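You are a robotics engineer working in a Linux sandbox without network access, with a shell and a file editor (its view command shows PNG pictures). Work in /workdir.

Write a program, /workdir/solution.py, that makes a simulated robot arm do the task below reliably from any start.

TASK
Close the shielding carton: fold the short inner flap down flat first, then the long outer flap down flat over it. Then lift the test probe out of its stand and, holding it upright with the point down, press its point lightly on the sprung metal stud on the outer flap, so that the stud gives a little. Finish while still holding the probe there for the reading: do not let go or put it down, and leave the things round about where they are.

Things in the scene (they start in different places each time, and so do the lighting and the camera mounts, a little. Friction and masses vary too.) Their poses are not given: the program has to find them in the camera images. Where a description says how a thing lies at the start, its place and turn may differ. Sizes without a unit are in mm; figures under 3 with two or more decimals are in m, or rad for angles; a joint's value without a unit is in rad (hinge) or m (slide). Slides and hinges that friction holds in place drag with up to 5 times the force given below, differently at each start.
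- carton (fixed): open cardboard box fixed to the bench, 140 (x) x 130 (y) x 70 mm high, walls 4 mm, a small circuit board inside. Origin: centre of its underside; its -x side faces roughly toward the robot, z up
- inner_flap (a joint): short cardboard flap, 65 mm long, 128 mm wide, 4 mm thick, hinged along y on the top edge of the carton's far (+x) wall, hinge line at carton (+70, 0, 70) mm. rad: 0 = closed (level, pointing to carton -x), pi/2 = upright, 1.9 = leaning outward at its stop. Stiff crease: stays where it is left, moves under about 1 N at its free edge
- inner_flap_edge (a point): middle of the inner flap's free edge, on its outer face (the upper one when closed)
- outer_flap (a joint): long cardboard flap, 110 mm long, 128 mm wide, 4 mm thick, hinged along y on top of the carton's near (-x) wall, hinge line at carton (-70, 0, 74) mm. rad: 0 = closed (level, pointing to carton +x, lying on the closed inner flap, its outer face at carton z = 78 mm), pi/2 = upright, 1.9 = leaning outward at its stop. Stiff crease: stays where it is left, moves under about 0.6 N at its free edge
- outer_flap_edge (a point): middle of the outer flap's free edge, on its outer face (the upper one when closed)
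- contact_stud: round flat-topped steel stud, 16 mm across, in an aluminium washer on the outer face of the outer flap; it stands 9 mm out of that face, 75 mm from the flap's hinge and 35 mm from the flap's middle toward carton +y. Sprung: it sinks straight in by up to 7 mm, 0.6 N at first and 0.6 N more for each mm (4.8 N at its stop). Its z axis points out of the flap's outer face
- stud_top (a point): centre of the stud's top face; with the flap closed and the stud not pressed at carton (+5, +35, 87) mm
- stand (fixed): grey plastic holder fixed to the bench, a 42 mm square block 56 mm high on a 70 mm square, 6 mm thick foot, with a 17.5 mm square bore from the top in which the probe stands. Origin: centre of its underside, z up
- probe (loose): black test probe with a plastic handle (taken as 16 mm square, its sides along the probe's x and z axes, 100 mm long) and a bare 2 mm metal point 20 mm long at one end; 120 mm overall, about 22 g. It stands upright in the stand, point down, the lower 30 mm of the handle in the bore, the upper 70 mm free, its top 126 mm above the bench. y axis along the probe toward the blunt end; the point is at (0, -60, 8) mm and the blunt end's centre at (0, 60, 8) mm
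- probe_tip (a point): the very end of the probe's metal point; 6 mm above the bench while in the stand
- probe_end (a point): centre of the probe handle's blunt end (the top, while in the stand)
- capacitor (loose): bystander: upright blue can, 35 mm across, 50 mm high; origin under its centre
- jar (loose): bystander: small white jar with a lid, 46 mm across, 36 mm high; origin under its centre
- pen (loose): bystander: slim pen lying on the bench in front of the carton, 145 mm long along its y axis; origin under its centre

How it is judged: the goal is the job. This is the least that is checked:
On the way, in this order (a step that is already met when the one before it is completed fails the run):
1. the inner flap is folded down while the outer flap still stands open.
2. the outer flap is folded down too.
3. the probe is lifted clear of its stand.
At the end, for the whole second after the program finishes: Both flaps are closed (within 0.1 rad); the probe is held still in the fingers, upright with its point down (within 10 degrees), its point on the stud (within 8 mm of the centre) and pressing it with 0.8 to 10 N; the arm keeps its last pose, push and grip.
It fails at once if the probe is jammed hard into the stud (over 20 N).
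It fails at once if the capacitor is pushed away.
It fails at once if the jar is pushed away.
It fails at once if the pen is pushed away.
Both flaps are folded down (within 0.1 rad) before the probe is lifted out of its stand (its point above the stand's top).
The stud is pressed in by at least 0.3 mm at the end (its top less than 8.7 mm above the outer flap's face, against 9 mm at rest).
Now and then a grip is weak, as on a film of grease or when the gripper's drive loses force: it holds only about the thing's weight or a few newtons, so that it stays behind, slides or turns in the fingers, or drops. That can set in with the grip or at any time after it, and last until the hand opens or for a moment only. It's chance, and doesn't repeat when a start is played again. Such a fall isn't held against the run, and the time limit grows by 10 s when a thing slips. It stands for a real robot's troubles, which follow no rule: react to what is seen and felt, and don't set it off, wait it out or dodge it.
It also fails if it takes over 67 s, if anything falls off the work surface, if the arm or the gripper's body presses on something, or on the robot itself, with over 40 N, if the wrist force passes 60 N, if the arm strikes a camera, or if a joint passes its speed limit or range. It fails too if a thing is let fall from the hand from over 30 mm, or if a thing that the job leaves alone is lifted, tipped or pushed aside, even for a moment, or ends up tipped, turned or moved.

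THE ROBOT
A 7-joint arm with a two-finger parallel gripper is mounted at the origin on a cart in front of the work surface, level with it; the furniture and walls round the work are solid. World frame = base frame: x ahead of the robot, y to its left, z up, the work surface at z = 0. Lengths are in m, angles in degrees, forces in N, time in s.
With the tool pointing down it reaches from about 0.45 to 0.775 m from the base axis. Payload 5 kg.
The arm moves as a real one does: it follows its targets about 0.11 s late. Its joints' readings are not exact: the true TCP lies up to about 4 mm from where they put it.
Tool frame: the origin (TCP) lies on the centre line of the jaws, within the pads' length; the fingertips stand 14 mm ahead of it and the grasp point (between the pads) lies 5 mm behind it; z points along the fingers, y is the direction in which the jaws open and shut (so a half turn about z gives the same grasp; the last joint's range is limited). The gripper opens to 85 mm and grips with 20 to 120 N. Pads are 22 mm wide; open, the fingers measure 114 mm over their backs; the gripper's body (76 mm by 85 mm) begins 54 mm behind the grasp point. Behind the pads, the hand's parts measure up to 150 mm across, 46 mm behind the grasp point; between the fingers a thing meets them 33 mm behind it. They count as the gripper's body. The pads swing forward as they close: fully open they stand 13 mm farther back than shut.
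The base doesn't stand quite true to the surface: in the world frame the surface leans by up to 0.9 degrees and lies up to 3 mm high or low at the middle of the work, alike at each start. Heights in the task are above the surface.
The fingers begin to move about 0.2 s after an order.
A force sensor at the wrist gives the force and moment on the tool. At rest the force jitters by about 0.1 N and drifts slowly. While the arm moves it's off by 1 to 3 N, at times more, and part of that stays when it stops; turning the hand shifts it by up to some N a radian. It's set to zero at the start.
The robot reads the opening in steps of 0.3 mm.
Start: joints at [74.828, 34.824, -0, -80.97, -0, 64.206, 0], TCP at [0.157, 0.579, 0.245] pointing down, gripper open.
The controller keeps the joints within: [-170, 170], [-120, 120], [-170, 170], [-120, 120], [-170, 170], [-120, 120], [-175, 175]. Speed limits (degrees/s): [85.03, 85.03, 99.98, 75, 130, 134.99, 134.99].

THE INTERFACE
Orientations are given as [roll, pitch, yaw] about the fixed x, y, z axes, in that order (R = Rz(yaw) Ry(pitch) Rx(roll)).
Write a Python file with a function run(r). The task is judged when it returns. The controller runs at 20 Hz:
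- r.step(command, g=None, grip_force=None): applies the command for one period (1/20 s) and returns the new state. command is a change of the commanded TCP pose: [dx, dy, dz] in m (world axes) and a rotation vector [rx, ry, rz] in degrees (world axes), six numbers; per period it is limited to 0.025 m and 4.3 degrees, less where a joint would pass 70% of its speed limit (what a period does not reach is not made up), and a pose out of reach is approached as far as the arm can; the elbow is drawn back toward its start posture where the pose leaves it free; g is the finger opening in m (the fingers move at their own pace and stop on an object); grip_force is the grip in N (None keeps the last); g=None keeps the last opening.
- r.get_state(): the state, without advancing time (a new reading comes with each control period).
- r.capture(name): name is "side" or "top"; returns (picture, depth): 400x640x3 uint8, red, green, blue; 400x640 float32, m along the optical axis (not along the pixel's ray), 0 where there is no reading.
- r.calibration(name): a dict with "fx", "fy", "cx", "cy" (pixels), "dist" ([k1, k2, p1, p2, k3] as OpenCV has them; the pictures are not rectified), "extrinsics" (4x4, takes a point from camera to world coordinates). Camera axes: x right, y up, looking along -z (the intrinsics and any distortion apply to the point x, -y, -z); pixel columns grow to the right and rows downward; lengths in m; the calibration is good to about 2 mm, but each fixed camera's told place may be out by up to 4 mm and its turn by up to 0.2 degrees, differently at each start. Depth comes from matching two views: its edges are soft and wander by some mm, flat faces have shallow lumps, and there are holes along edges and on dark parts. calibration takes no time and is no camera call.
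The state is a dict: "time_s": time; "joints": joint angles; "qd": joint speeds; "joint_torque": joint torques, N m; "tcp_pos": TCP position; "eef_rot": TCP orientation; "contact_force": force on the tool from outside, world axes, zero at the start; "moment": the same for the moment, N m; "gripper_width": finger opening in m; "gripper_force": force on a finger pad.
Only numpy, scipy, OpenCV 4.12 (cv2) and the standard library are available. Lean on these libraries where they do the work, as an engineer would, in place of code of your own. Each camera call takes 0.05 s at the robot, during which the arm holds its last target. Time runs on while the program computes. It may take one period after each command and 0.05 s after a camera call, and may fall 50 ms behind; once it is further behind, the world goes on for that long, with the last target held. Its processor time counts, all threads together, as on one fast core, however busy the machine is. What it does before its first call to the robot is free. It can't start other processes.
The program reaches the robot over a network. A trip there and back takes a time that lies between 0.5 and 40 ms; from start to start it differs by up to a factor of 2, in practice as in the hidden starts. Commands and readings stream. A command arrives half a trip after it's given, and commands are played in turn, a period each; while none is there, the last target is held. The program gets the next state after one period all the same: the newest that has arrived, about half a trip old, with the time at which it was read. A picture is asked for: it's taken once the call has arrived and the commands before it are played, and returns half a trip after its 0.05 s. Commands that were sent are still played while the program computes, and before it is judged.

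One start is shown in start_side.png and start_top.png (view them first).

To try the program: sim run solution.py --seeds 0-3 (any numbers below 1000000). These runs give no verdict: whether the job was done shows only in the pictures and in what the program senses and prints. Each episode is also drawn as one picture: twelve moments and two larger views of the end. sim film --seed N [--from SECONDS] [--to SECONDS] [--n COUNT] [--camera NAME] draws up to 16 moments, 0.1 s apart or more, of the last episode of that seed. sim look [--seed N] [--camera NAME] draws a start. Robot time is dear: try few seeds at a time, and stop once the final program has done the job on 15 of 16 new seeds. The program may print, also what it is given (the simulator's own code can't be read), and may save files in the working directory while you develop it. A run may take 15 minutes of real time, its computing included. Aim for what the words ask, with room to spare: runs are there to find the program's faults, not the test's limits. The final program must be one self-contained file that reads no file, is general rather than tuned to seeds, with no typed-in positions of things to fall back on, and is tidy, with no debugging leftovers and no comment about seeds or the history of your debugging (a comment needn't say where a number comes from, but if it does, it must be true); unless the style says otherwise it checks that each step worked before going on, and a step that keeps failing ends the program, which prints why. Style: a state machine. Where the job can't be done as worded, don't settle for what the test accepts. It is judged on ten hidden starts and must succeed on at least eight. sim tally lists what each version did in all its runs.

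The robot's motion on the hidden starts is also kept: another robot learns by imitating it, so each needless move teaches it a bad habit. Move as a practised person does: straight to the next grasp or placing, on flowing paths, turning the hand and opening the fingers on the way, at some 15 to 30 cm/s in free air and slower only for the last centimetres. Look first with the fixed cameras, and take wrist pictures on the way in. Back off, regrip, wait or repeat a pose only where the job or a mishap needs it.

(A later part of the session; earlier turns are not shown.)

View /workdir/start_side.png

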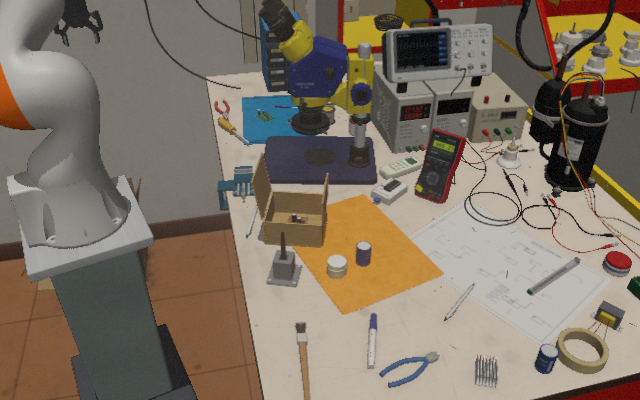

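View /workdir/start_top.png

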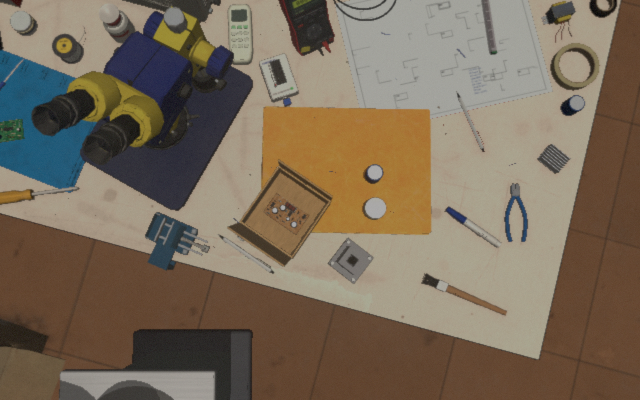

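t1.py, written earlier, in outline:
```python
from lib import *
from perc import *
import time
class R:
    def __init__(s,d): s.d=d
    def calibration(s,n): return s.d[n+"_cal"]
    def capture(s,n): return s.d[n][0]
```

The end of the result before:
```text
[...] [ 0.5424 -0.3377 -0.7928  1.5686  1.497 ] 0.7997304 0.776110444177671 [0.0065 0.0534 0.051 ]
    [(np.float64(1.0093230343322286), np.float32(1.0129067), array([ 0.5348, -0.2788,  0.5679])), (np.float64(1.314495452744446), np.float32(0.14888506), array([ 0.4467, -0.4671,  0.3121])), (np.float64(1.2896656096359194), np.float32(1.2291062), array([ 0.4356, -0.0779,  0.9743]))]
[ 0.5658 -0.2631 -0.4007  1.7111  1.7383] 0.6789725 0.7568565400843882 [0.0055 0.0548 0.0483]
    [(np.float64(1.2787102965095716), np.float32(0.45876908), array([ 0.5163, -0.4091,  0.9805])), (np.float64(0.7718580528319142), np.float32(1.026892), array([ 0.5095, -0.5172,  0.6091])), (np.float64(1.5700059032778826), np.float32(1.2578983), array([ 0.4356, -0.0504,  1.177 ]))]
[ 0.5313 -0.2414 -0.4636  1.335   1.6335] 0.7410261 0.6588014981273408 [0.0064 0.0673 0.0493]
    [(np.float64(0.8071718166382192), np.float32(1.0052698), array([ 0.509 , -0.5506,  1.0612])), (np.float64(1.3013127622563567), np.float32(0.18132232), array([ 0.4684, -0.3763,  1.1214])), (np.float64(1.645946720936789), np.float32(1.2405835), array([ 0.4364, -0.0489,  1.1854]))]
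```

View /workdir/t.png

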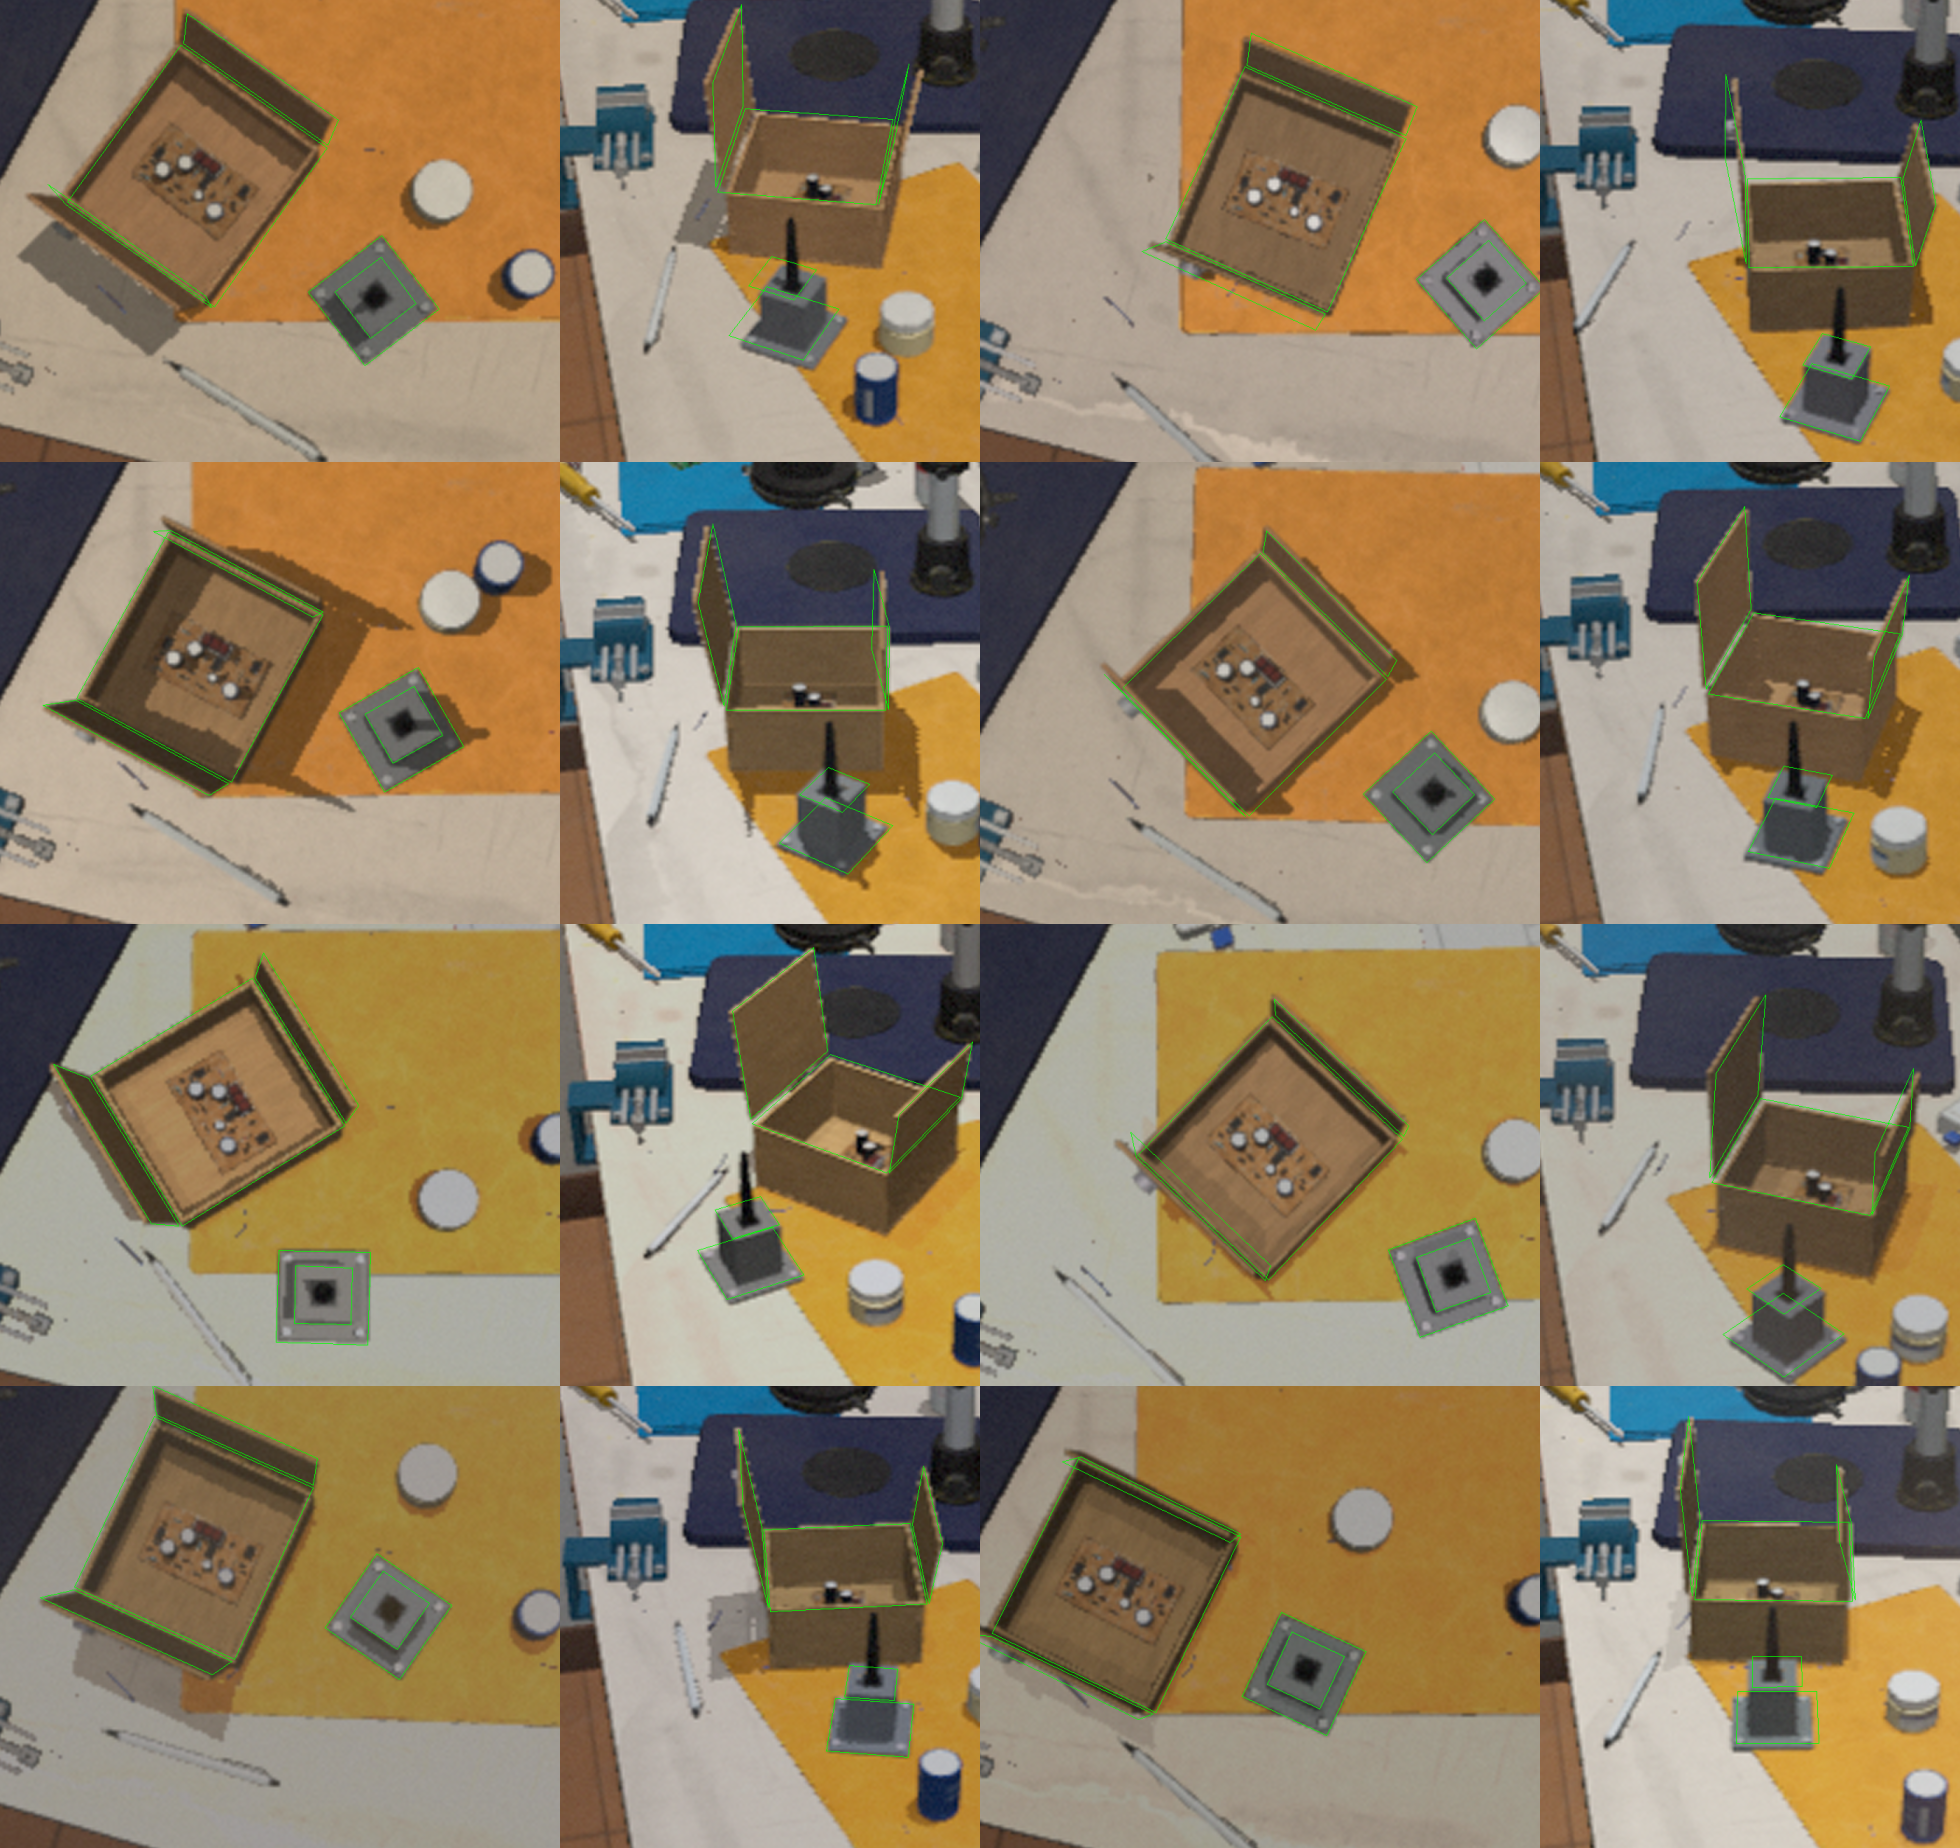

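```bash
cd /workdir; cat > t2.py <<'E'
from t1 import *
for i in range(8):
    r=R(load(i)); cams=[Camera(r,n) for n in("top","side")]
    for c in cams:c.shoot()
    b=find_bench(cams);v,sc,inl=find_carton(cams,b);C=Frame(v[:2],v[2],b)
    P=np.vstack([c.cloud().reshape(-1,3) for c in cams]);P=P[in_reach(P)&(P[:,1]<.2)]
    for nm,p in(("stud",[.005,.035,0]),("in",[.12,0,0]),("out",[-.13,0,0])):
        q=C.world(p);d=np.linalg.norm(P[:,:2]-q[:2],axis=1)
        print(nm,q[:2],[int(1000*np.sort(d[(P[:,2]>z)&(P[:,2]<z+.05)])[3]) for z in np.arange(.2,.5,.05)],end=" | ")
    print(np.sort(np.hypot(*P[P[:,2]>.2][:,:2].T))[:6:2])
E
python3 t2.py
cat > mot.py <<'E'

DT = 0.05
from scipy.spatial.transform import Rotation
JOINT_SPEED = np.radians([85, 85, 75, 135, 135])*0.6
def joints(p, yaw):
    rad, dz = np.hypot(p[:, 0], p[:, 1]), p[:, 2] + 0.2854 - 0.36
    d = np.hypot(rad, dz)
    elbow = np.arccos(np.clip((d*d - .42**2 - .4**2)/(2*.42*.4), -1, 1))
    sh = np.arctan2(rad, dz) - np.arctan2(.4*np.sin(elbow), .42 + .4*np.cos(elbow))
    base = np.arctan2(p[:, 1], p[:, 0])
    return np.c_[base, sh, elbow, sh + elbow, base - yaw]

def rounded(pts, radii):
    pts = np.asarray(pts, float)
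    out = [pts[:1]]
    t = np.linspace(0, 1, 16)[:, None]
    for a, b, c, rad in zip(pts, pts[1:], pts[2:], radii):
        p, q = (b + (e-b)*min(0.5, rad/(np.linalg.norm((e-b)[:3]) + 1e-9)) for e in (a, c))
        out.append((1-t)**2*p + 2*t*(1-t)*b + t*t*q)
    return np.vstack(out + [pts[-1:]])

def timed(path, v0, v1, acc=0.7):
    """path rows x y z yaw speed"""
    s = np.r_[0, np.cumsum(np.linalg.norm(np.diff(path[:, :3], axis=0), axis=1) + 1e-9)]
    u = np.linspace(0, s[-1], max(5, int(s[-1]/0.002)))
    P = np.stack([np.interp(u, s, c) for c in path.T], 1)
    ds = u[1]
    dq = np.abs(np.gradient(joints(P[:, :3], P[:, 3]), ds, axis=0))
    bend = np.linalg.norm(np.gradient(np.gradient(P[:, :3], ds, axis=0), ds, axis=0), axis=1)
    v = np.minimum.reduce([P[:, 4], 1/((dq/JOINT_SPEED).max(1) + 1e-9), np.sqrt(1.2/(bend + 1e-9))])
    v[0], v[-1] = v0, v1
    for i in range(1, len(v)): v[i] = min(v[i], np.sqrt(v[i-1]**2 + 2*acc*ds))
    for i in range(len(v)-2, -1, -1): v[i] = min(v[i], np.sqrt(v[i+1]**2 + 2*acc*ds))
    t = np.r_[0, np.cumsum(2*ds/(v[1:] + v[:-1]))]
    from scipy.interpolate import CubicHermiteSpline
    k = CubicHermiteSpline(t, u, v)(np.linspace(0, t[-1], int(np.ceil(t[-1]/DT)) + 1)[1:])
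    return np.stack([np.interp(k, u, c) for c in P[:, :4].T], 1)

import pickle,time
def run(r):
    log=[];pics={}
    cams=[Camera(r,n) for n in("top","side")]
    def snap(tag):
        for c in cams: c.shoot(); pics[tag,c.name]=(c.rgb,c.depth)
    snap("0")
    b=find_bench(cams);v,sc,inl=find_carton(cams,b);C=Frame(v[:2],v[2],b)
    sv=min(find_stand(cams[0],b,C),key=lambda a:a[1])[2];S=Frame(sv[:2],sv[2],b)
    st=r.get_state();cmd=np.r_[st["tcp_pos"],np.radians(st["eef_rot"][2])]
    def go(p,tag,g=None,f=None):
        nonlocal cmd,st
        d=p-cmd;st=r.step([*d[:3],0,0,np.degrees(d[3])],g,f);cmd=np.array(p);log.append((tag,cmd,st))
    def follow(path,tag,v1=0,g=None):
        for p in timed(path,0,v1): go(p,tag,g)
    def press(tag,thr,vel,dmax):
        f0=st["contact_force"][2]*0+base
        for k in range(int(dmax/vel/DT)):
            go(cmd-[0,0,vel*DT,0],tag)
            if st["contact_force"][2]-f0>thr:break
        for k in range(6):go(cmd,tag+"h")
    W=lambda p,sp:np.r_[C.world(p),C.yaw,sp]
    def arc(f,rr):
        off=np.array([-f.toward*.011,0,.014])
        x=f.point(1.9,f.length)[0]-f.toward*.022
        return [W([x,0,f.hinge[2]+f.length+.05],.25),W([x,0,f.hinge[2]+rr+.014],.15)]+[W(f.point(a,rr)+off,.12) for a in np.linspace(1.5,.008/rr,8)]
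    th=np.arctan2(C.pos[1],C.pos[0]);t0=np.arctan2(cmd[1],cmd[0])
    pol=lambda t,rr,z,y:np.r_[rr*np.cos(t),rr*np.sin(t),z,y,.3]
    pts=[np.r_[cmd,.3]]+[pol(t0+(th-t0)*k,rr,.26,cmd[3]+(C.yaw-cmd[3])*k) for k,rr in((.3,.42),(.6,.39),(.92,.41))]+[W([-.04,0,.245],.3)]+arc(INNER,.048)
    follow(rounded(pts,[.2]*4+[.04]*20),"in",.01,g=0)
    base=0
    press("inp",12,.01,.02)
    pts=[np.r_[cmd,.2],W([.03,0,.24],.25)]+arc(OUTER,.09)
    follow(rounded(pts,[.06]+[.04]*20),"out",.01)
    press("outp",12,.01,.02)
    yaw=S.yaw+np.round((C.yaw-S.yaw)/(np.pi/2))*np.pi/2
    SW=lambda z,sp:np.r_[S.world([0,0,z]),yaw,sp]
    pts=[np.r_[cmd,.2],W([.02,0,.17],.25),SW(.175,.25),SW(.097,.08)]
    follow(rounded(pts,[.05,.03]),"pr",g=.045)
    snap("1")
    for k in range(25):go(cmd,"grip",0,40)
    snap("2")
    follow(np.array([np.r_[cmd,.08],np.r_[cmd+[0,0,.105,0],.08]]),"lift")
    for k in range(4):go(cmd,"h")
    snap("3")
    follow(np.array([np.r_[cmd,.2],np.r_[C.world([.005,.035,.087+.091+.012]),yaw,.2]]),"mv")
    for k in range(8):go(cmd,"h")
    snap("4")
    base=st["contact_force"][2]
    press("stud",2.5,.01,.025)
    snap("5")
    pickle.dump(dict(log=log,pics=pics,cal={n:r.calibration(n) for n in("top","side")},C=v,S=sv,b=b),open("data/m_%d.pkl"%time.time_ns(),"wb"))
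E
cat perc.py mot.py > exp.py; sim run exp.py --seeds 0-1; ls pics data
```

```text
stud [ 0.5643 -0.2432] [123, 122, 120, 114, 125, 151] | in [ 0.6361 -0.3396] [153, 141, 177, 187, 223, 260] | out [ 0.4349 -0.1913] [178, 170, 167, 148, 147, 146] | [0.5152 0.5158 0.516 ]
stud [ 0.561  -0.3077] [179, 171, 179, 183, 187, 216] | in [ 0.6504 -0.3881] [190, 183, 230, 237, 273, 313] | out [ 0.4239 -0.2824] [242, 236, 237, 218, 224, 223] | [0.5236 0.5236 0.5238]
stud [ 0.565  -0.2329] [128, 128, 120, 116, 121, 150] | in [ 0.647  -0.3208] [141, 130, 136, 178, 212, 253] | out [ 0.4307 -0.1955] [190, 180, 178, 156, 159, 154] | [0.5197 0.5198 0.52  ]
stud [ 0.5647 -0.2816] [166, 154, 150, 161, 167, 196] | in [ 0.6212 -0.3877] [207, 196, 222, 247, 273, 310] | out [ 0.4444 -0.2109] [182, 177, 173, 152, 154, 155] | [0.5215 0.5216 0.5217]
stud [ 0.5945 -0.2629] [125, 117, 123, 132, 146, 180] | in [ 0.6232 -0.3796] [197, 188, 195, 232, 265, 300] | out [ 0.4954 -0.1647] [108, 100, 101, 82, 86, 90] | [0.5177 0.518  0.5182]
stud [ 0.5708 -0.3167] [181, 169, 180, 188, 194, 228] | in [ 0.6266 -0.4232] [237, 226, 248, 275, 302, 342] | out [ 0.4512 -0.2451] [196, 190, 187, 168, 170, 176] | [0.5192 0.5195 0.5196]
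stud [ 0.5841 -0.2328] [122, 117, 110, 109, 116, 150] | in [ 0.6763 -0.3099] [112, 107, 118, 164, 206, 254] | out [ 0.4461 -0.2124] [186, 180, 175, 159, 160, 157] | [0.5155 0.5161 0.5165]
stud [ 0.5515 -0.2123] [110, 108, 106, 96, 101, 129] | in [ 0.6387 -0.2951] [119, 107, 113, 148, 183, 227] | out [ 0.4151 -0.1833] [191, 180, 177, 161, 157, 152] | [0.5163 0.5166 0.5169]
seed 0: ran (21.59 s, 0.17 s of it while the program computed)
  peaks (forces smoothed over 0.04 s; joint_speed as a share of its limit): {'wrist_N': 42.85, 'joint_speed': 0.6}
seed 1: ran (22.44 s, 0.26 s of it while the program computed)
  peaks (forces smoothed over 0.04 s; joint_speed as a share of its limit): {'wrist_N': 41.16, 'joint_speed': 0.6}
seed 0 drawn, picture: /workdir/pics/film_10_0.png
seed 1 drawn, picture: /workdir/pics/film_10_1.png
2 run
data:
g_1799213963300122963.pkl
g_1799213963304934526.pkl
g_1799213963330135314.pkl
g_1799213963441078014.pkl
g_1799213969878649648.pkl
g_1799213969924701221.pkl
g_1799213969954815703.pkl
g_1799213970747096579.pkl
m_1799214264271772574.pkl
m_1799214266086290042.pkl

pics:
film_10_0.png
film_10_1.png
```

View /workdir/pics/film_10_0.png

```bash
cd /workdir; cat > t3.py <<'E'
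import pickle,glob,sys,numpy as np
np.set_printoptions(precision=1,suppress=True,linewidth=200,floatmode="fixed")
d=pickle.load(open(sorted(glob.glob("data/m_*"))[int(sys.argv[1])],"rb"))
for i,(t,c,s) in enumerate(d["log"]):
    if t in("in","out","pr","mv") and i%4 or t in("lift","grip") and i%2: continue
    print("%.2f"%s["time_s"],t,c[:3]*1000,(s["tcp_pos"]-c[:3])*1000,s["contact_force"],"w%.1f gf%.1f"%(s["gripper_width"]*1000,s["gripper_force"]),s["joints"][2:3])
E
python3 t3.py 0
```

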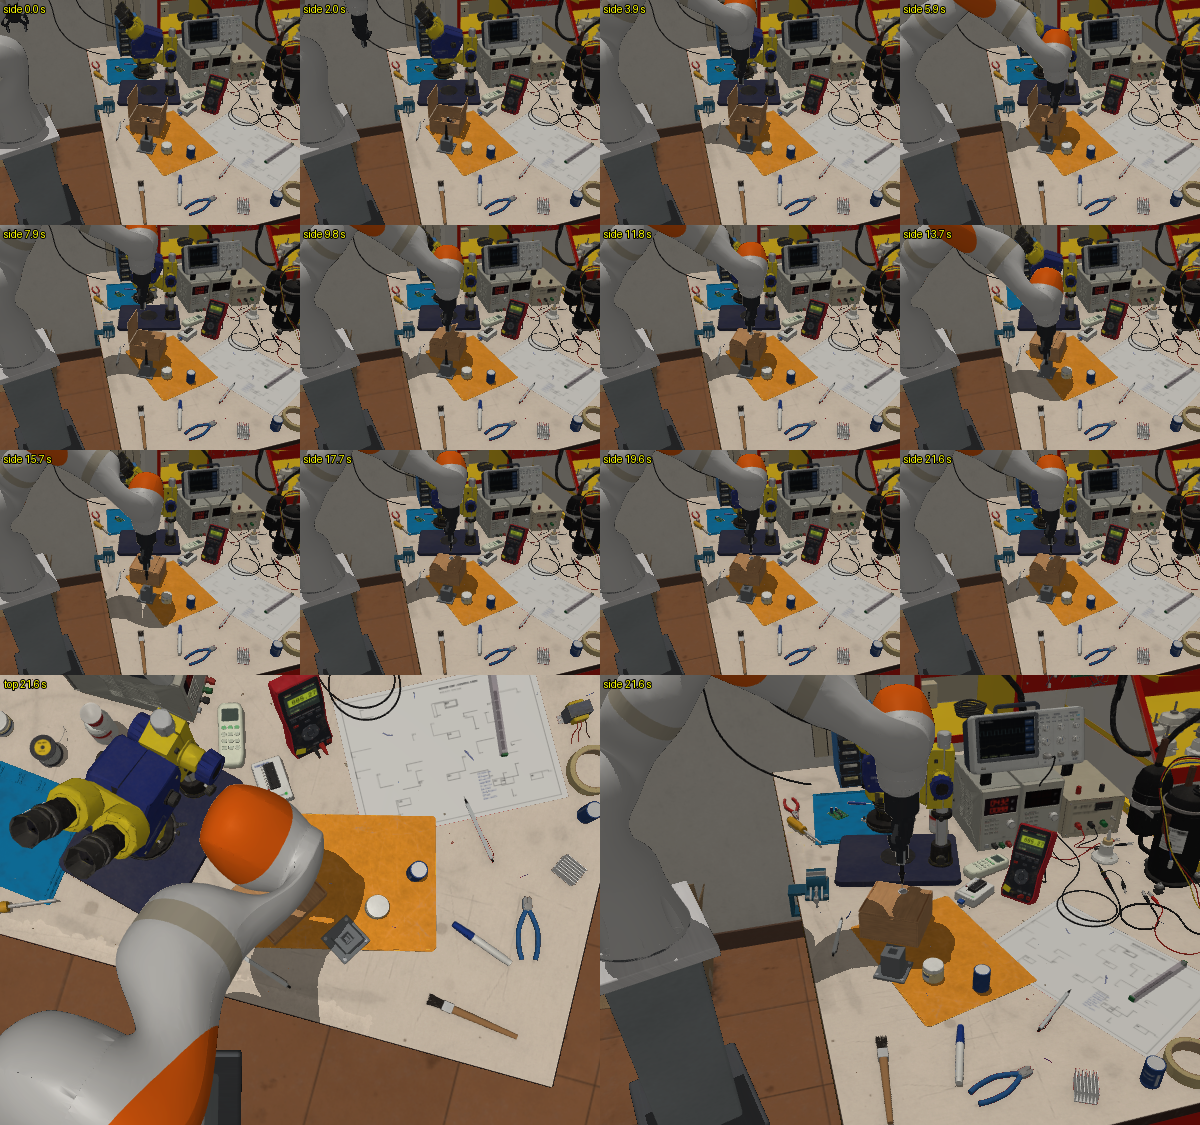

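```text
0.41 in [157.4 578.3 245.4] [-0.4  0.7 -0.1] [0.0 0.0 0.0] w85.5 gf0.0 [-0.0]
0.61 in [166.6 559.9 246.3] [-7.1 13.9 -0.8] [-0.7  1.8 -0.5] w84.1 gf0.0 [-0.2]
0.81 in [188.1 517.0 248.5] [-15.0  30.0  -1.6] [-0.7  1.1  0.2] w56.5 gf0.0 [-1.1]
1.01 in [214.7 463.9 251.3] [-17.1  34.8  -1.7] [-0.8 -0.4  0.7] w25.5 gf0.0 [-2.8]
1.21 in [241.3 410.7 254.0] [-17.0  34.9  -1.7] [-0.2  0.2 -1.2] w0.0 gf0.0 [-4.8]
1.41 in [267.3 357.3 256.3] [-16.6  35.1  -1.5] [ 0.3  0.2 -0.1] w0.0 gf0.0 [-7.0]
1.61 in [292.4 303.4 258.2] [-16.0  35.3  -1.1] [-1.8  2.1 -1.2] w0.0 gf0.0 [-9.6]
1.81 in [316.5 249.1 259.5] [-15.3  35.6  -0.8] [-1.5  1.0  1.1] w0.0 gf0.0 [-13.0]
2.01 in [339.2 194.1 260.0] [-14.3  36.1  -0.3] [-1.2 -0.4 -0.3] w0.0 gf0.0 [-16.8]
2.21 in [358.3 137.8 260.0] [-11.7  37.1  -0.0] [-0.3  1.6 -0.8] w0.0 gf0.0 [-20.5]
2.41 in [372.2  80.0 260.0] [-8.2 38.0  0.0] [-1.2 -0.8  0.7] w0.0 gf0.0 [-24.0]
2.61 in [380.8  21.2 260.0] [-4.9 38.6 -0.0] [-2.0  0.5  1.5] w0.0 gf0.0 [-27.3]
2.81 in [385.3 -38.1 259.9] [-2.5 38.9  0.0] [-2.5  0.1  1.2] w0.0 gf0.0 [-30.8]
3.01 in [395.9 -96.5 259.0] [-7.4 38.2  0.7] [-4.0  0.6 -0.3] w0.0 gf0.0 [-33.8]
3.21 in [ 419.0 -151.1  256.6] [-15.9  35.5   1.8] [-2.2  0.1 -1.9] w0.0 gf0.0 [-35.4]
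3.41 in [ 456.3 -196.7  252.3] [-25.1  29.0   3.3] [-2.6 -0.2  0.3] w0.0 gf0.0 [-35.0]
3.61 in [ 496.9 -234.3  243.9] [-26.2  24.2   6.1] [-2.5  0.7 -1.2] w0.0 gf0.0 [-32.6]
3.81 in [ 535.6 -266.6  231.6] [-25.0  20.7   8.6] [-2.3  0.3  0.2] w0.0 gf0.0 [-29.7]
4.01 in [ 572.0 -293.9  216.3] [-23.4  17.5  10.3] [-3.2  1.3 -0.9] w0.0 gf0.0 [-26.8]
4.21 in [ 604.6 -317.4  201.4] [-20.8  15.0   9.7] [-2.1  0.4  0.0] w0.0 gf0.0 [-24.0]
4.41 in [ 630.9 -336.2  175.0] [-15.6  11.2  19.5] [-2.8  0.9  2.6] w0.0 gf0.0 [-21.6]
4.61 in [ 628.8 -334.4  140.5] [ 3.3 -2.7 21.1] [-0.5 -0.3  0.3] w0.0 gf0.0 [-19.3]
4.81 in [ 608.9 -319.9  135.3] [13.1 -9.6  1.6] [-2.2  0.6 -1.3] w0.0 gf0.0 [-17.6]
5.01 in [ 589.9 -306.2  131.4] [12.8 -9.2  3.7] [1.6 0.3 5.1] w0.0 gf2.3 [-16.3]
5.21 in [ 574.7 -295.1  117.3] [10.1 -7.0 10.3] [1.2 2.3 5.2] w0.0 gf2.3 [-15.0]
5.41 in [ 567.4 -289.7   99.9] [ 4.2 -2.8 10.8] [-3.9  3.5  5.7] w0.0 gf2.5 [-13.7]
5.51 inp [ 567.1 -289.4   98.1] [ 1.3 -0.7  4.3] [-3.5  4.2  4.8] w-0.0 gf2.4 [-13.1]
5.56 inp [ 567.1 -289.4   97.6] [ 0.5 -0.0  2.5] [-2.6  4.1  4.7] w-0.0 gf2.4 [-12.8]
5.61 inp [ 567.1 -289.4   97.1] [0.3 0.1 1.8] [-3.4  4.6  5.0] w-0.0 gf2.3 [-12.5]
5.66 inp [ 567.1 -289.4   96.6] [0.1 0.2 1.5] [-3.6  4.0  5.3] w-0.0 gf2.3 [-12.3]
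5.71 inp [ 567.1 -289.4   96.1] [0.1 0.2 1.5] [-4.2  3.9  5.2] w-0.0 gf2.4 [-12.0]
5.76 inp [ 567.1 -289.4   95.6] [0.0 0.2 1.4] [-4.6  4.3  5.6] w-0.0 gf2.4 [-11.8]
5.81 inp [ 567.1 -289.4   95.1] [0.1 0.2 1.4] [-4.6  3.8  5.4] w-0.0 gf2.4 [-11.6]
5.86 inp [ 567.1 -289.4   94.6] [0.0 0.2 1.4] [-5.0  4.1  5.6] w-0.0 gf2.4 [-11.3]
5.91 inp [ 567.1 -289.4   94.1] [-0.0  0.2  1.4] [-5.6  4.5  5.3] w-0.0 gf2.4 [-11.1]
5.96 inp [ 567.1 -289.4   93.6] [-0.1  0.2  1.4] [-5.6  4.3  5.6] w-0.0 gf2.4 [-10.9]
6.01 inp [ 567.1 -289.4   93.1] [-0.1  0.2  1.4] [-5.1  3.7  5.2] w-0.0 gf2.4 [-10.7]
6.06 inp [ 567.1 -289.4   92.6] [-0.1  0.2  1.4] [-5.0  3.4  5.7] w-0.0 gf2.4 [-10.5]
6.11 inp [ 567.1 -289.4   92.1] [-0.0  0.2  1.4] [-5.2  3.9  5.5] w-0.0 gf2.4 [-10.3]
6.16 inp [ 567.1 -289.4   91.6] [-0.1  0.2  1.4] [-5.1  3.7  5.1] w-0.0 gf2.4 [-10.1]
6.21 inp [ 567.1 -289.4   91.1] [-0.1  0.2  1.3] [-6.2  4.4  5.6] w-0.0 gf2.5 [-9.9]
6.26 inp [ 567.1 -289.4   90.6] [-0.1  0.1  1.4] [-6.1  4.4  5.6] w-0.0 gf2.5 [-9.7]
6.31 inp [ 567.1 -289.4   90.1] [-0.1  0.2  1.3] [-6.1  4.2  5.4] w-0.0 gf2.5 [-9.5]
6.36 inp [ 567.1 -289.4   89.6] [-0.1  0.2  1.3] [-6.1  4.2  5.3] w-0.0 gf2.5 [-9.3]
6.41 inp [ 567.1 -289.4   89.1] [-0.1  0.2  1.3] [-6.1  4.2  5.6] w-0.0 gf2.5 [-9.1]
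6.46 inp [ 567.1 -289.4   88.6] [-0.1  0.2  1.4] [-6.0  3.9  5.0] w-0.0 gf2.5 [-9.0]
6.51 inp [ 567.1 -289.4   88.1] [-0.1  0.2  1.4] [-5.8  3.9  5.3] w-0.0 gf2.5 [-8.8]
6.56 inp [ 567.1 -289.4   87.6] [-0.1  0.2  1.3] [-6.3  4.3  5.4] w-0.0 gf2.6 [-8.6]
6.61 inp [ 567.1 -289.4   87.1] [-0.1  0.2  1.3] [-6.0  4.0  5.2] w-0.0 gf2.6 [-8.4]
6.66 inp [ 567.1 -289.4   86.6] [-0.2  0.2  1.3] [-6.8  4.5  5.8] w-0.0 gf2.8 [-8.3]
6.71 inp [ 567.1 -289.4   86.1] [-0.2  0.3  1.3] [-7.2  4.4  6.9] w-0.0 gf3.3 [-8.1]
6.76 inp [ 567.1 -289.4   85.6] [-0.1  0.2  1.5] [-9.9  6.4 19.6] w-0.0 gf9.8 [-8.0]
6.81 inph [ 567.1 -289.4   85.6] [-0.1  0.2  1.3] [-12.5   7.9  28.2] w-0.0 gf14.2 [-7.8]
6.86 inph [ 567.1 -289.4   85.6] [-0.1  0.2  1.1] [-14.5   9.1  35.7] w0.0 gf17.9 [-7.7]
6.91 inph [ 567.1 -289.4   85.6] [-0.0  0.2  1.0] [-15.5   9.3  37.8] w0.0 gf19.0 [-7.5]
6.96 inph [ 567.1 -289.4   85.6] [-0.1  0.2  1.0] [-15.8   9.6  38.1] w0.0 gf19.1 [-7.4]
7.01 inph [ 567.1 -289.4   85.6] [-0.1  0.2  1.0] [-15.8   9.4  38.1] w0.0 gf19.1 [-7.2]
7.06 inph [ 567.1 -289.4   85.6] [-0.0  0.2  1.0] [-15.8   9.6  38.1] w0.0 gf19.1 [-7.1]
7.21 out [ 566.8 -289.3   93.3] [ 0.1  0.2 -6.3] [-10.6   6.5  16.1] w-0.0 gf8.5 [-6.7]
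7.41 out [ 565.7 -288.7  127.1] [  0.7  -0.3 -24.1] [-3.0  0.2 -1.3] w0.0 gf0.0 [-6.3]
7.61 out [ 564.2 -288.0  170.7] [  1.1  -0.5 -28.8] [-3.0  0.7 -1.0] w0.0 gf0.0 [-6.2]
7.81 out [ 557.4 -283.4  215.4] [  6.0  -4.1 -28.9] [-2.7  1.0  1.1] w0.0 gf0.0 [-6.0]
8.01 out [ 529.7 -263.6  238.6] [ 20.1 -14.5 -12.9] [-2.2  0.6  2.1] w0.0 gf0.0 [-5.7]
8.21 out [ 492.0 -236.3  238.5] [ 25.0 -18.0   0.8] [-2.5  1.8 -0.3] w0.0 gf0.0 [-5.5]
8.41 out [ 452.3 -207.6  235.2] [ 26.1 -18.8   2.7] [-1.6  0.4  0.7] w0.0 gf0.0 [-5.1]
8.61 out [ 431.8 -192.5  212.2] [11.1 -8.0 17.2] [-4.3  2.9  0.6] w0.0 gf0.0 [-4.7]
8.81 out [ 441.4 -199.2  182.3] [-8.0  5.8 17.2] [-3.5  1.6 -0.9] w0.0 gf0.0 [-4.3]
9.01 out [ 463.0 -214.8  179.4] [-14.0  10.1   1.1] [-3.3  1.0 -1.9] w0.0 gf0.0 [-3.9]
9.21 out [ 482.8 -229.1  178.4] [-12.9   9.3   0.8] [-5.3  2.0  3.6] w0.0 gf1.5 [-3.7]
9.41 out [ 501.4 -242.5  172.2] [-12.2   8.7   4.5] [-5.9  1.7  2.9] w0.0 gf1.6 [-3.4]
9.61 out [ 518.0 -254.4  160.3] [-10.7   7.6   8.3] [-5.2  1.0  4.1] w0.0 gf1.6 [-3.2]
9.81 out [ 531.6 -264.1  143.4] [-8.5  6.0 11.6] [-3.3 -0.3  5.4] w0.0 gf1.6 [-2.9]
10.01 out [ 541.1 -270.8  122.7] [-5.7  3.9 14.0] [-2.5 -0.3  4.6] w0.0 gf1.6 [-2.6]
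10.21 out [ 545.7 -274.0  103.7] [-2.3  1.5 11.4] [-1.3 -1.4  4.5] w0.0 gf1.6 [-2.4]
10.31 outp [ 545.9 -274.1  101.9] [-0.6  0.3  4.5] [-0.5 -1.9  2.5] w0.0 gf1.6 [-2.2]
10.36 outp [ 545.9 -274.1  101.4] [-0.2 -0.0  2.5] [-1.0 -1.6  2.9] w0.0 gf1.6 [-2.2]
10.41 outp [ 545.9 -274.1  100.9] [ 0.0 -0.1  1.8] [-1.5 -1.5  3.1] w0.0 gf1.6 [-2.1]
10.46 outp [ 545.9 -274.1  100.4] [ 0.2 -0.2  1.6] [-1.6 -1.5  3.6] w0.0 gf1.6 [-2.1]
10.51 outp [ 545.9 -274.1   99.9] [ 0.2 -0.2  1.5] [-1.4 -1.6  3.5] w0.0 gf1.6 [-2.1]
10.56 outp [ 545.9 -274.1   99.4] [ 0.2 -0.3  1.5] [-1.3 -1.9  3.3] w0.0 gf1.6 [-2.0]
10.61 outp [ 545.9 -274.1   98.9] [ 0.3 -0.3  1.5] [-0.9 -1.6  3.5] w0.0 gf1.6 [-2.0]
10.66 outp [ 545.9 -274.1   98.4] [ 0.3 -0.3  1.5] [-1.4 -1.3  3.5] w0.0 gf1.6 [-2.0]
10.71 outp [ 545.9 -274.1   97.9] [ 0.2 -0.3  1.5] [-1.1 -1.3  3.6] w0.0 gf1.6 [-1.9]
10.76 outp [ 545.9 -274.1   97.4] [ 0.3 -0.3  1.5] [-1.1 -1.2  3.3] w0.0 gf1.6 [-1.9]
10.81 outp [ 545.9 -274.1   96.9] [ 0.3 -0.3  1.5] [-1.1 -1.2  3.4] w0.0 gf1.6 [-1.8]
10.86 outp [ 545.9 -274.1   96.4] [ 0.3 -0.2  1.5] [-0.8 -1.2  3.7] w0.0 gf1.6 [-1.8]
10.91 outp [ 545.9 -274.1   95.9] [ 0.3 -0.3  1.5] [-0.4 -1.3  3.6] w0.0 gf1.6 [-1.8]
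10.96 outp [ 545.9 -274.1   95.4] [ 0.3 -0.3  1.5] [-0.5 -1.1  3.9] w0.0 gf1.6 [-1.7]
11.01 outp [ 545.9 -274.1   94.9] [ 0.3 -0.2  1.5] [-0.9 -1.1  3.4] w0.0 gf1.6 [-1.7]
11.06 outp [ 545.9 -274.1   94.4] [ 0.3 -0.3  1.5] [-1.0 -1.0  3.5] w0.0 gf1.6 [-1.7]
11.11 outp [ 545.9 -274.1   93.9] [ 0.3 -0.2  1.5] [-0.5 -1.1  3.5] w0.0 gf1.6 [-1.6]
11.16 outp [ 545.9 -274.1   93.4] [ 0.3 -0.3  1.5] [-0.5 -1.1  3.1] w0.0 gf1.6 [-1.6]
11.21 outp [ 545.9 -274.1   92.9] [ 0.3 -0.3  1.5] [-0.4 -1.2  3.5] w0.0 gf1.6 [-1.6]
11.26 outp [ 545.9 -274.1   92.4] [ 0.4 -0.2  1.5] [-0.2 -1.1  3.5] w-0.0 gf1.6 [-1.5]
11.31 outp [ 545.9 -274.1   91.9] [ 0.3 -0.3  1.5] [-0.3 -1.1  3.4] w-0.0 gf1.6 [-1.5]
11.36 outp [ 545.9 -274.1   91.4] [ 0.3 -0.2  1.5] [-0.1 -1.2  3.5] w-0.0 gf1.6 [-1.5]
11.41 outp [ 545.9 -274.1   90.9] [ 0.3 -0.3  1.5] [ 0.1 -1.3  3.0] w-0.0 gf1.6 [-1.5]
11.46 outp [ 545.9 -274.1   90.4] [ 0.4 -0.3  1.5] [-0.1 -1.3  3.3] w-0.0 gf1.6 [-1.4]
11.51 outp [ 545.9 -274.1   89.9] [ 0.4 -0.3  1.5] [-0.4 -1.3  3.2] w-0.0 gf1.7 [-1.4]
11.56 outp [ 545.9 -274.1   89.4] [ 0.4 -0.2  1.5] [-1.9 -0.5 13.5] w0.0 gf6.8 [-1.4]
11.61 outph [ 545.9 -274.1   89.4] [ 0.4 -0.3  1.4] [-5.7  1.4 25.8] w0.0 gf12.9 [-1.3]
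11.66 outph [ 545.9 -274.1   89.4] [ 0.5 -0.3  1.2] [-7.9  2.5 34.3] w0.0 gf17.2 [-1.3]
11.71 outph [ 545.9 -274.1   89.4] [ 0.5 -0.3  1.2] [-8.8  3.1 36.4] w0.0 gf18.2 [-1.3]
11.76 outph [ 545.9 -274.1   89.4] [ 0.5 -0.3  1.2] [-9.1  3.3 36.9] w0.0 gf18.4 [-1.3]
11.81 outph [ 545.9 -274.1   89.4] [ 0.5 -0.3  1.1] [-9.3  3.3 36.9] w0.0 gf18.5 [-1.3]
11.86 outph [ 545.9 -274.1   89.4] [ 0.5 -0.3  1.1] [-9.3  3.3 36.9] w0.0 gf18.5 [-1.2]
12.01 pr [ 546.7 -274.7   96.8] [-0.3  0.3 -5.8] [-4.3  0.9 10.9] w0.0 gf5.7 [-1.2]
12.21 pr [ 550.1 -277.4  129.5] [ -2.5   2.0 -23.5] [-2.7  1.3 -0.6] w15.8 gf0.0 [-1.1]
12.41 pr [ 542.6 -292.2  165.2] [  7.5  11.7 -21.2] [-1.7  1.7  2.0] w44.5 gf0.0 [-1.1]
12.61 pr [ 512.2 -326.0  174.0] [21.0 22.6 -3.8] [-1.7  1.9  1.8] w45.1 gf0.0 [-1.9]
12.81 pr [ 478.9 -361.4  175.2] [22.0 23.1 -0.8] [-2.7  1.4  0.0] w45.1 gf0.0 [-3.2]
13.01 pr [ 452.6 -389.4  169.0] [15.6 16.3  6.1] [-3.6 -0.5  2.0] w45.1 gf0.0 [-4.4]
13.21 pr [ 447.6 -395.2  136.6] [ 2.0  2.0 22.1] [-3.3  0.6  2.2] w45.1 gf0.0 [-4.8]
13.41 pr [ 447.9 -395.2  110.6] [-0.1 -0.0 16.1] [-2.9  1.0 -1.1] w45.1 gf0.0 [-4.4]
13.61 pr [ 448.0 -395.2   98.3] [-0.1  0.0  6.2] [-2.6  0.9 -1.1] w45.1 gf0.0 [-3.9]
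13.87 grip [ 448.0 -395.2   98.3] [ 0.0  0.0 -0.0] [-2.5  1.7 -0.1] w45.1 gf0.0 [-3.7]
13.97 grip [ 448.0 -395.2   98.3] [ 0.0  0.0 -0.0] [-2.8  1.5 -0.2] w45.1 gf0.0 [-3.6]
14.07 grip [ 448.0 -395.2   98.3] [ 0.0 -0.1 -0.0] [-2.7  1.5 -0.1] w36.7 gf0.0 [-3.5]
14.17 grip [ 448.0 -395.2   98.3] [ 0.0 -0.0 -0.0] [-2.6  1.5  0.0] w21.8 gf0.1 [-3.4]
14.27 grip [ 448.0 -395.2   98.3] [-0.5 -0.4 -0.0] [-8.7 -2.9  1.5] w16.1 gf38.7 [-3.3]
14.37 grip [ 448.0 -395.2   98.3] [-0.5 -0.5 -0.0] [-9.1 -3.1  1.3] w16.1 gf38.6 [-3.2]
14.47 grip [ 448.0 -395.2   98.3] [-0.5 -0.4 -0.0] [-9.2 -3.0  1.2] w16.1 gf38.6 [-3.0]
14.57 grip [ 448.0 -395.2   98.3] [-0.5 -0.4 -0.0] [-9.2 -3.1  1.3] w16.1 gf38.6 [-2.9]
14.67 grip [ 448.0 -395.2   98.3] [-0.5 -0.5  0.0] [-9.1 -3.1  1.3] w16.1 gf38.6 [-2.8]
14.77 grip [ 448.0 -395.2   98.3] [-0.5 -0.5 -0.0] [-9.0 -3.0  1.2] w16.1 gf38.6 [-2.7]
14.87 grip [ 448.0 -395.2   98.3] [-0.5 -0.4 -0.1] [-9.2 -3.1  1.1] w16.1 gf38.6 [-2.6]
14.97 grip [ 448.0 -395.2   98.3] [-0.6 -0.4 -0.1] [-9.1 -3.1  1.1] w16.1 gf38.6 [-2.5]
15.23 lift [ 448.0 -395.2   99.1] [-0.5 -0.5 -0.9] [-9.3 -3.2  1.2] w16.1 gf38.6 [-2.4]
15.33 lift [ 448.0 -395.2  105.5] [-0.6 -0.3 -6.7] [-8.6 -3.1 -3.3] w16.1 gf38.7 [-2.4]
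15.43 lift [ 448.0 -395.2  113.4] [ -0.6  -0.2 -10.0] [-8.4 -2.7 -1.8] w16.1 gf38.7 [-2.3]
15.53 lift [ 448.0 -395.2  121.2] [ -0.5  -0.2 -10.4] [-7.6 -1.7 -1.8] w16.1 gf38.7 [-2.2]
15.63 lift [ 448.0 -395.2  129.1] [ -0.4  -0.3 -10.5] [-7.1 -1.7 -1.7] w16.1 gf38.7 [-2.2]
15.73 lift [ 448.0 -395.2  137.0] [ -0.4  -0.2 -10.4] [-6.2 -0.5 -2.0] w16.1 gf38.7 [-2.1]
15.83 lift [ 448.0 -395.2  144.9] [ -0.0  -0.0 -10.4] [-2.6  1.3 -0.5] w16.1 gf39.0 [-2.0]
15.93 lift [ 448.0 -395.2  152.7] [  0.1  -0.0 -10.3] [-2.6  1.7  0.1] w16.1 gf39.0 [-2.0]
16.03 lift [ 448.0 -395.2  160.6] [  0.0  -0.0 -10.3] [-3.1  1.2 -0.3] w16.1 gf39.0 [-1.9]
16.13 lift [ 448.0 -395.2  168.5] [  0.0  -0.1 -10.4] [-3.5  1.2 -0.7] w16.1 gf39.0 [-1.9]
16.23 lift [ 448.0 -395.2  176.4] [  0.0   0.0 -10.4] [-2.9  1.9 -0.5] w16.1 gf39.0 [-1.8]
16.33 lift [ 448.0 -395.2  184.3] [  0.0  -0.0 -10.3] [-2.6  1.5  0.1] w16.1 gf39.0 [-1.8]
16.43 lift [ 448.0 -395.2  192.1] [  0.0  -0.0 -10.3] [-2.7  1.6 -0.2] w16.1 gf39.0 [-1.7]
16.53 lift [ 448.0 -395.2  199.9] [  0.0  -0.0 -10.2] [-3.2  1.6 -0.6] w16.1 gf39.0 [-1.7]
16.63 lift [ 448.0 -395.2  203.3] [ 0.1 -0.0 -5.9] [-2.7  1.5  0.2] w16.1 gf39.0 [-1.6]
16.68 h [ 448.0 -395.2  203.3] [ 0.1 -0.0 -2.9] [-2.7  1.4  1.3] w16.1 gf39.0 [-1.6]
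16.73 h [ 448.0 -395.2  203.3] [ 0.1 -0.1 -1.1] [-2.7  1.7  0.7] w16.1 gf39.0 [-1.6]
16.78 h [ 448.0 -395.2  203.3] [ 0.1 -0.1 -0.3] [-2.8  1.5  0.1] w16.1 gf39.0 [-1.5]
16.83 h [ 448.0 -395.2  203.3] [ 0.1 -0.0 -0.1] [-2.7  1.4 -0.4] w16.1 gf39.0 [-1.5]
17.10 mv [ 450.1 -392.5  203.1] [-2.0 -2.6  0.1] [-2.9  1.3 -0.3] w16.1 gf39.0 [-1.4]
17.30 mv [ 466.6 -370.7  201.6] [-12.2 -16.1   1.1] [-3.4 -0.1 -0.4] w16.1 gf39.0 [-1.3]
17.50 mv [ 490.5 -339.2  199.3] [-15.5 -20.6   1.4] [-2.5  1.7 -0.6] w16.1 gf39.0 [-0.9]
17.70 mv [ 514.3 -307.7  197.1] [-15.5 -20.7   1.4] [-2.2  2.5 -0.8] w16.1 gf39.0 [-0.6]
17.90 mv [ 538.2 -276.2  194.9] [-15.5 -20.6   1.4] [-2.1  2.1  0.0] w16.1 gf39.0 [-0.3]
18.10 mv [ 558.0 -249.9  193.1] [-11.8 -15.8   1.1] [-1.6  2.2 -0.2] w16.1 gf39.0 [-0.0]
18.30 h [ 562.7 -243.8  192.6] [-1.8 -2.4  0.1] [-1.7  3.0 -0.3] w16.1 gf39.0 [0.2]
18.35 h [ 562.7 -243.8  192.6] [-0.7 -0.8 -0.0] [-2.0  2.4 -0.1] w16.1 gf39.0 [0.2]
18.40 h [ 562.7 -243.8  192.6] [-0.2 -0.2 -0.0] [-2.3  1.7 -0.3] w16.1 gf39.0 [0.2]
18.45 h [ 562.7 -243.8  192.6] [-0.1 -0.1 -0.1] [-2.9  1.6 -0.2] w16.1 gf39.0 [0.1]
18.50 h [ 562.7 -243.8  192.6] [-0.0 -0.0 -0.1] [-2.9  1.4 -0.1] w16.1 gf39.0 [0.1]
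18.55 h [ 562.7 -243.8  192.6] [ 0.0  0.0 -0.0] [-2.8  1.5 -0.2] w16.1 gf39.0 [0.1]
18.60 h [ 562.7 -243.8  192.6] [ 0.1  0.0 -0.0] [-2.9  1.5 -0.2] w16.1 gf39.0 [0.1]
18.65 h [ 562.7 -243.8  192.6] [ 0.0  0.0 -0.0] [-2.8  1.5 -0.2] w16.1 gf39.0 [0.1]
18.86 stud [ 562.7 -243.8  192.1] [0.0 0.0 0.4] [-2.8  1.3 -0.2] w16.1 gf39.0 [0.1]
18.91 stud [ 562.7 -243.8  191.6] [0.1 0.0 0.9] [-2.7  1.3 -0.1] w16.1 gf39.0 [0.1]
18.96 stud [ 562.7 -243.8  191.1] [ 0.1 -0.0  1.2] [-2.7  1.4 -0.1] w16.1 gf39.0 [0.1]
19.01 stud [ 562.7 -243.8  190.6] [ 0.0 -0.0  1.3] [-2.9  1.4 -0.1] w16.1 gf39.0 [0.1]
19.06 stud [ 562.7 -243.8  190.1] [0.0 0.0 1.3] [-2.9  1.3 -0.3] w16.1 gf39.0 [0.1]
19.11 stud [ 562.7 -243.8  189.6] [ 0.0 -0.0  1.3] [-2.9  1.3 -0.4] w16.1 gf39.0 [0.1]
19.16 stud [ 562.7 -243.8  189.1] [ 0.0 -0.0  1.3] [-3.0  1.1 -0.3] w16.1 gf39.0 [0.1]
19.21 stud [ 562.7 -243.8  188.6] [0.0 0.0 1.3] [-2.8  1.3 -0.2] w16.1 gf39.0 [0.1]
19.26 stud [ 562.7 -243.8  188.1] [ 0.0 -0.0  1.3] [-2.6  1.1 -0.3] w16.1 gf39.0 [0.1]
19.31 stud [ 562.7 -243.8  187.6] [0.0 0.0 1.3] [-2.5  1.2 -0.3] w16.1 gf39.0 [0.1]
19.36 stud [ 562.7 -243.8  187.1] [-0.0 -0.1  1.3] [-2.7  1.4 -0.4] w16.1 gf39.0 [0.1]
19.41 stud [ 562.7 -243.8  186.6] [0.0 0.0 1.3] [-2.6  1.3 -0.3] w16.1 gf39.0 [0.1]
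19.46 stud [ 562.7 -243.8  186.1] [0.0 0.0 1.3] [-2.5  1.3 -0.2] w16.1 gf39.0 [0.1]
19.51 stud [ 562.7 -243.8  185.6] [0.1 0.0 1.3] [-2.6  1.5 -0.2] w16.1 gf39.0 [0.1]
19.56 stud [ 562.7 -243.8  185.1] [ 0.0 -0.0  1.3] [-2.6  1.3 -0.3] w16.1 gf39.0 [0.1]
19.61 stud [ 562.7 -243.8  184.6] [0.0 0.0 1.3] [-2.9  1.3 -0.2] w16.1 gf39.0 [0.1]
19.66 stud [ 562.7 -243.8  184.1] [0.0 0.0 1.3] [-3.1  1.3 -0.1] w16.1 gf39.0 [0.1]
19.71 stud [ 562.7 -243.8  183.6] [ 0.0 -0.0  1.3] [-3.0  1.2 -0.0] w16.1 gf39.0 [0.1]
19.76 stud [ 562.7 -243.8  183.1] [ 0.0 -0.0  1.3] [-2.6  1.3 -0.1] w16.1 gf39.0 [0.1]
19.81 stud [ 562.7 -243.8  182.6] [0.0 0.0 1.3] [-2.5  1.1 -0.2] w16.1 gf39.0 [0.1]
19.86 stud [ 562.7 -243.8  182.1] [ 0.0 -0.0  1.3] [-2.7  1.3 -0.3] w16.1 gf39.0 [0.1]
19.91 stud [ 562.7 -243.8  181.6] [ 0.0 -0.0  1.3] [-2.7  1.3 -0.3] w16.1 gf39.0 [0.1]
19.96 stud [ 562.7 -243.8  181.1] [-0.0 -0.0  1.3] [-2.8  1.5 -0.1] w16.1 gf39.0 [0.1]
20.01 stud [ 562.7 -243.8  180.6] [ 0.1 -0.0  1.3] [-2.8  1.4 -0.3] w16.1 gf39.0 [0.1]
20.06 stud [ 562.7 -243.8  180.1] [-0.0 -0.0  1.3] [-3.1  1.5 -0.1] w16.1 gf39.0 [0.1]
20.11 stud [ 562.7 -243.8  179.6] [ 0.0 -0.0  1.3] [-2.9  1.5 -0.3] w16.1 gf39.0 [0.1]
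20.16 stud [ 562.7 -243.8  179.1] [0.0 0.0 1.3] [-2.9  1.6 -0.1] w16.1 gf39.0 [0.1]
20.21 stud [ 562.7 -243.8  178.6] [0.0 0.0 1.3] [-2.8  1.7 -0.1] w16.1 gf39.0 [0.1]
20.26 stud [ 562.7 -243.8  178.1] [0.1 0.0 1.3] [-2.7  1.6 -0.2] w16.1 gf39.0 [0.1]
20.31 stud [ 562.7 -243.8  177.6] [0.0 0.0 1.3] [-2.9  1.4  0.3] w16.1 gf39.1 [0.1]
20.36 stud [ 562.7 -243.8  177.1] [ 0.1 -0.0  1.3] [-3.0  1.5  0.8] w16.1 gf39.1 [0.1]
20.41 stud [ 562.7 -243.8  176.6] [ 0.0 -0.0  1.3] [-2.9  1.6  0.9] w16.1 gf39.1 [0.1]
20.46 stud [ 562.7 -243.8  176.1] [ 0.0 -0.0  1.3] [-2.7  1.5  1.0] w16.1 gf39.2 [0.1]
20.51 stud [ 562.7 -243.8  175.6] [ 0.0 -0.0  1.3] [-2.7  1.6  1.6] w16.1 gf39.2 [0.1]
20.56 stud [ 562.7 -243.8  175.1] [ 0.0 -0.1  1.4] [-3.0  1.3  1.9] w16.1 gf39.2 [0.1]
20.61 stud [ 562.7 -243.8  174.6] [ 0.0 -0.0  1.4] [-3.4  1.2  3.7] w16.1 gf39.4 [0.1]
20.66 studh [ 562.7 -243.8  174.6] [ 0.1 -0.1  0.9] [-3.8  1.3  8.8] w16.1 gf40.0 [0.1]
20.71 studh [ 562.7 -243.8  174.6] [ 0.2 -0.0  0.6] [-3.9  1.6 11.3] w16.1 gf40.4 [0.1]
20.76 studh [ 562.7 -243.8  174.6] [ 0.2 -0.1  0.5] [-4.2  1.7 11.9] w16.1 gf40.5 [0.1]
20.81 studh [ 562.7 -243.8  174.6] [ 0.2 -0.1  0.5] [-4.2  1.6 11.6] w16.1 gf40.5 [0.1]
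20.86 studh [ 562.7 -243.8  174.6] [ 0.2 -0.1  0.4] [-4.1  1.6 11.2] w16.1 gf40.5 [0.1]
20.91 studh [ 562.7 -243.8  174.6] [ 0.2 -0.1  0.4] [-4.1  1.6 11.1] w16.1 gf40.5 [0.1]
```

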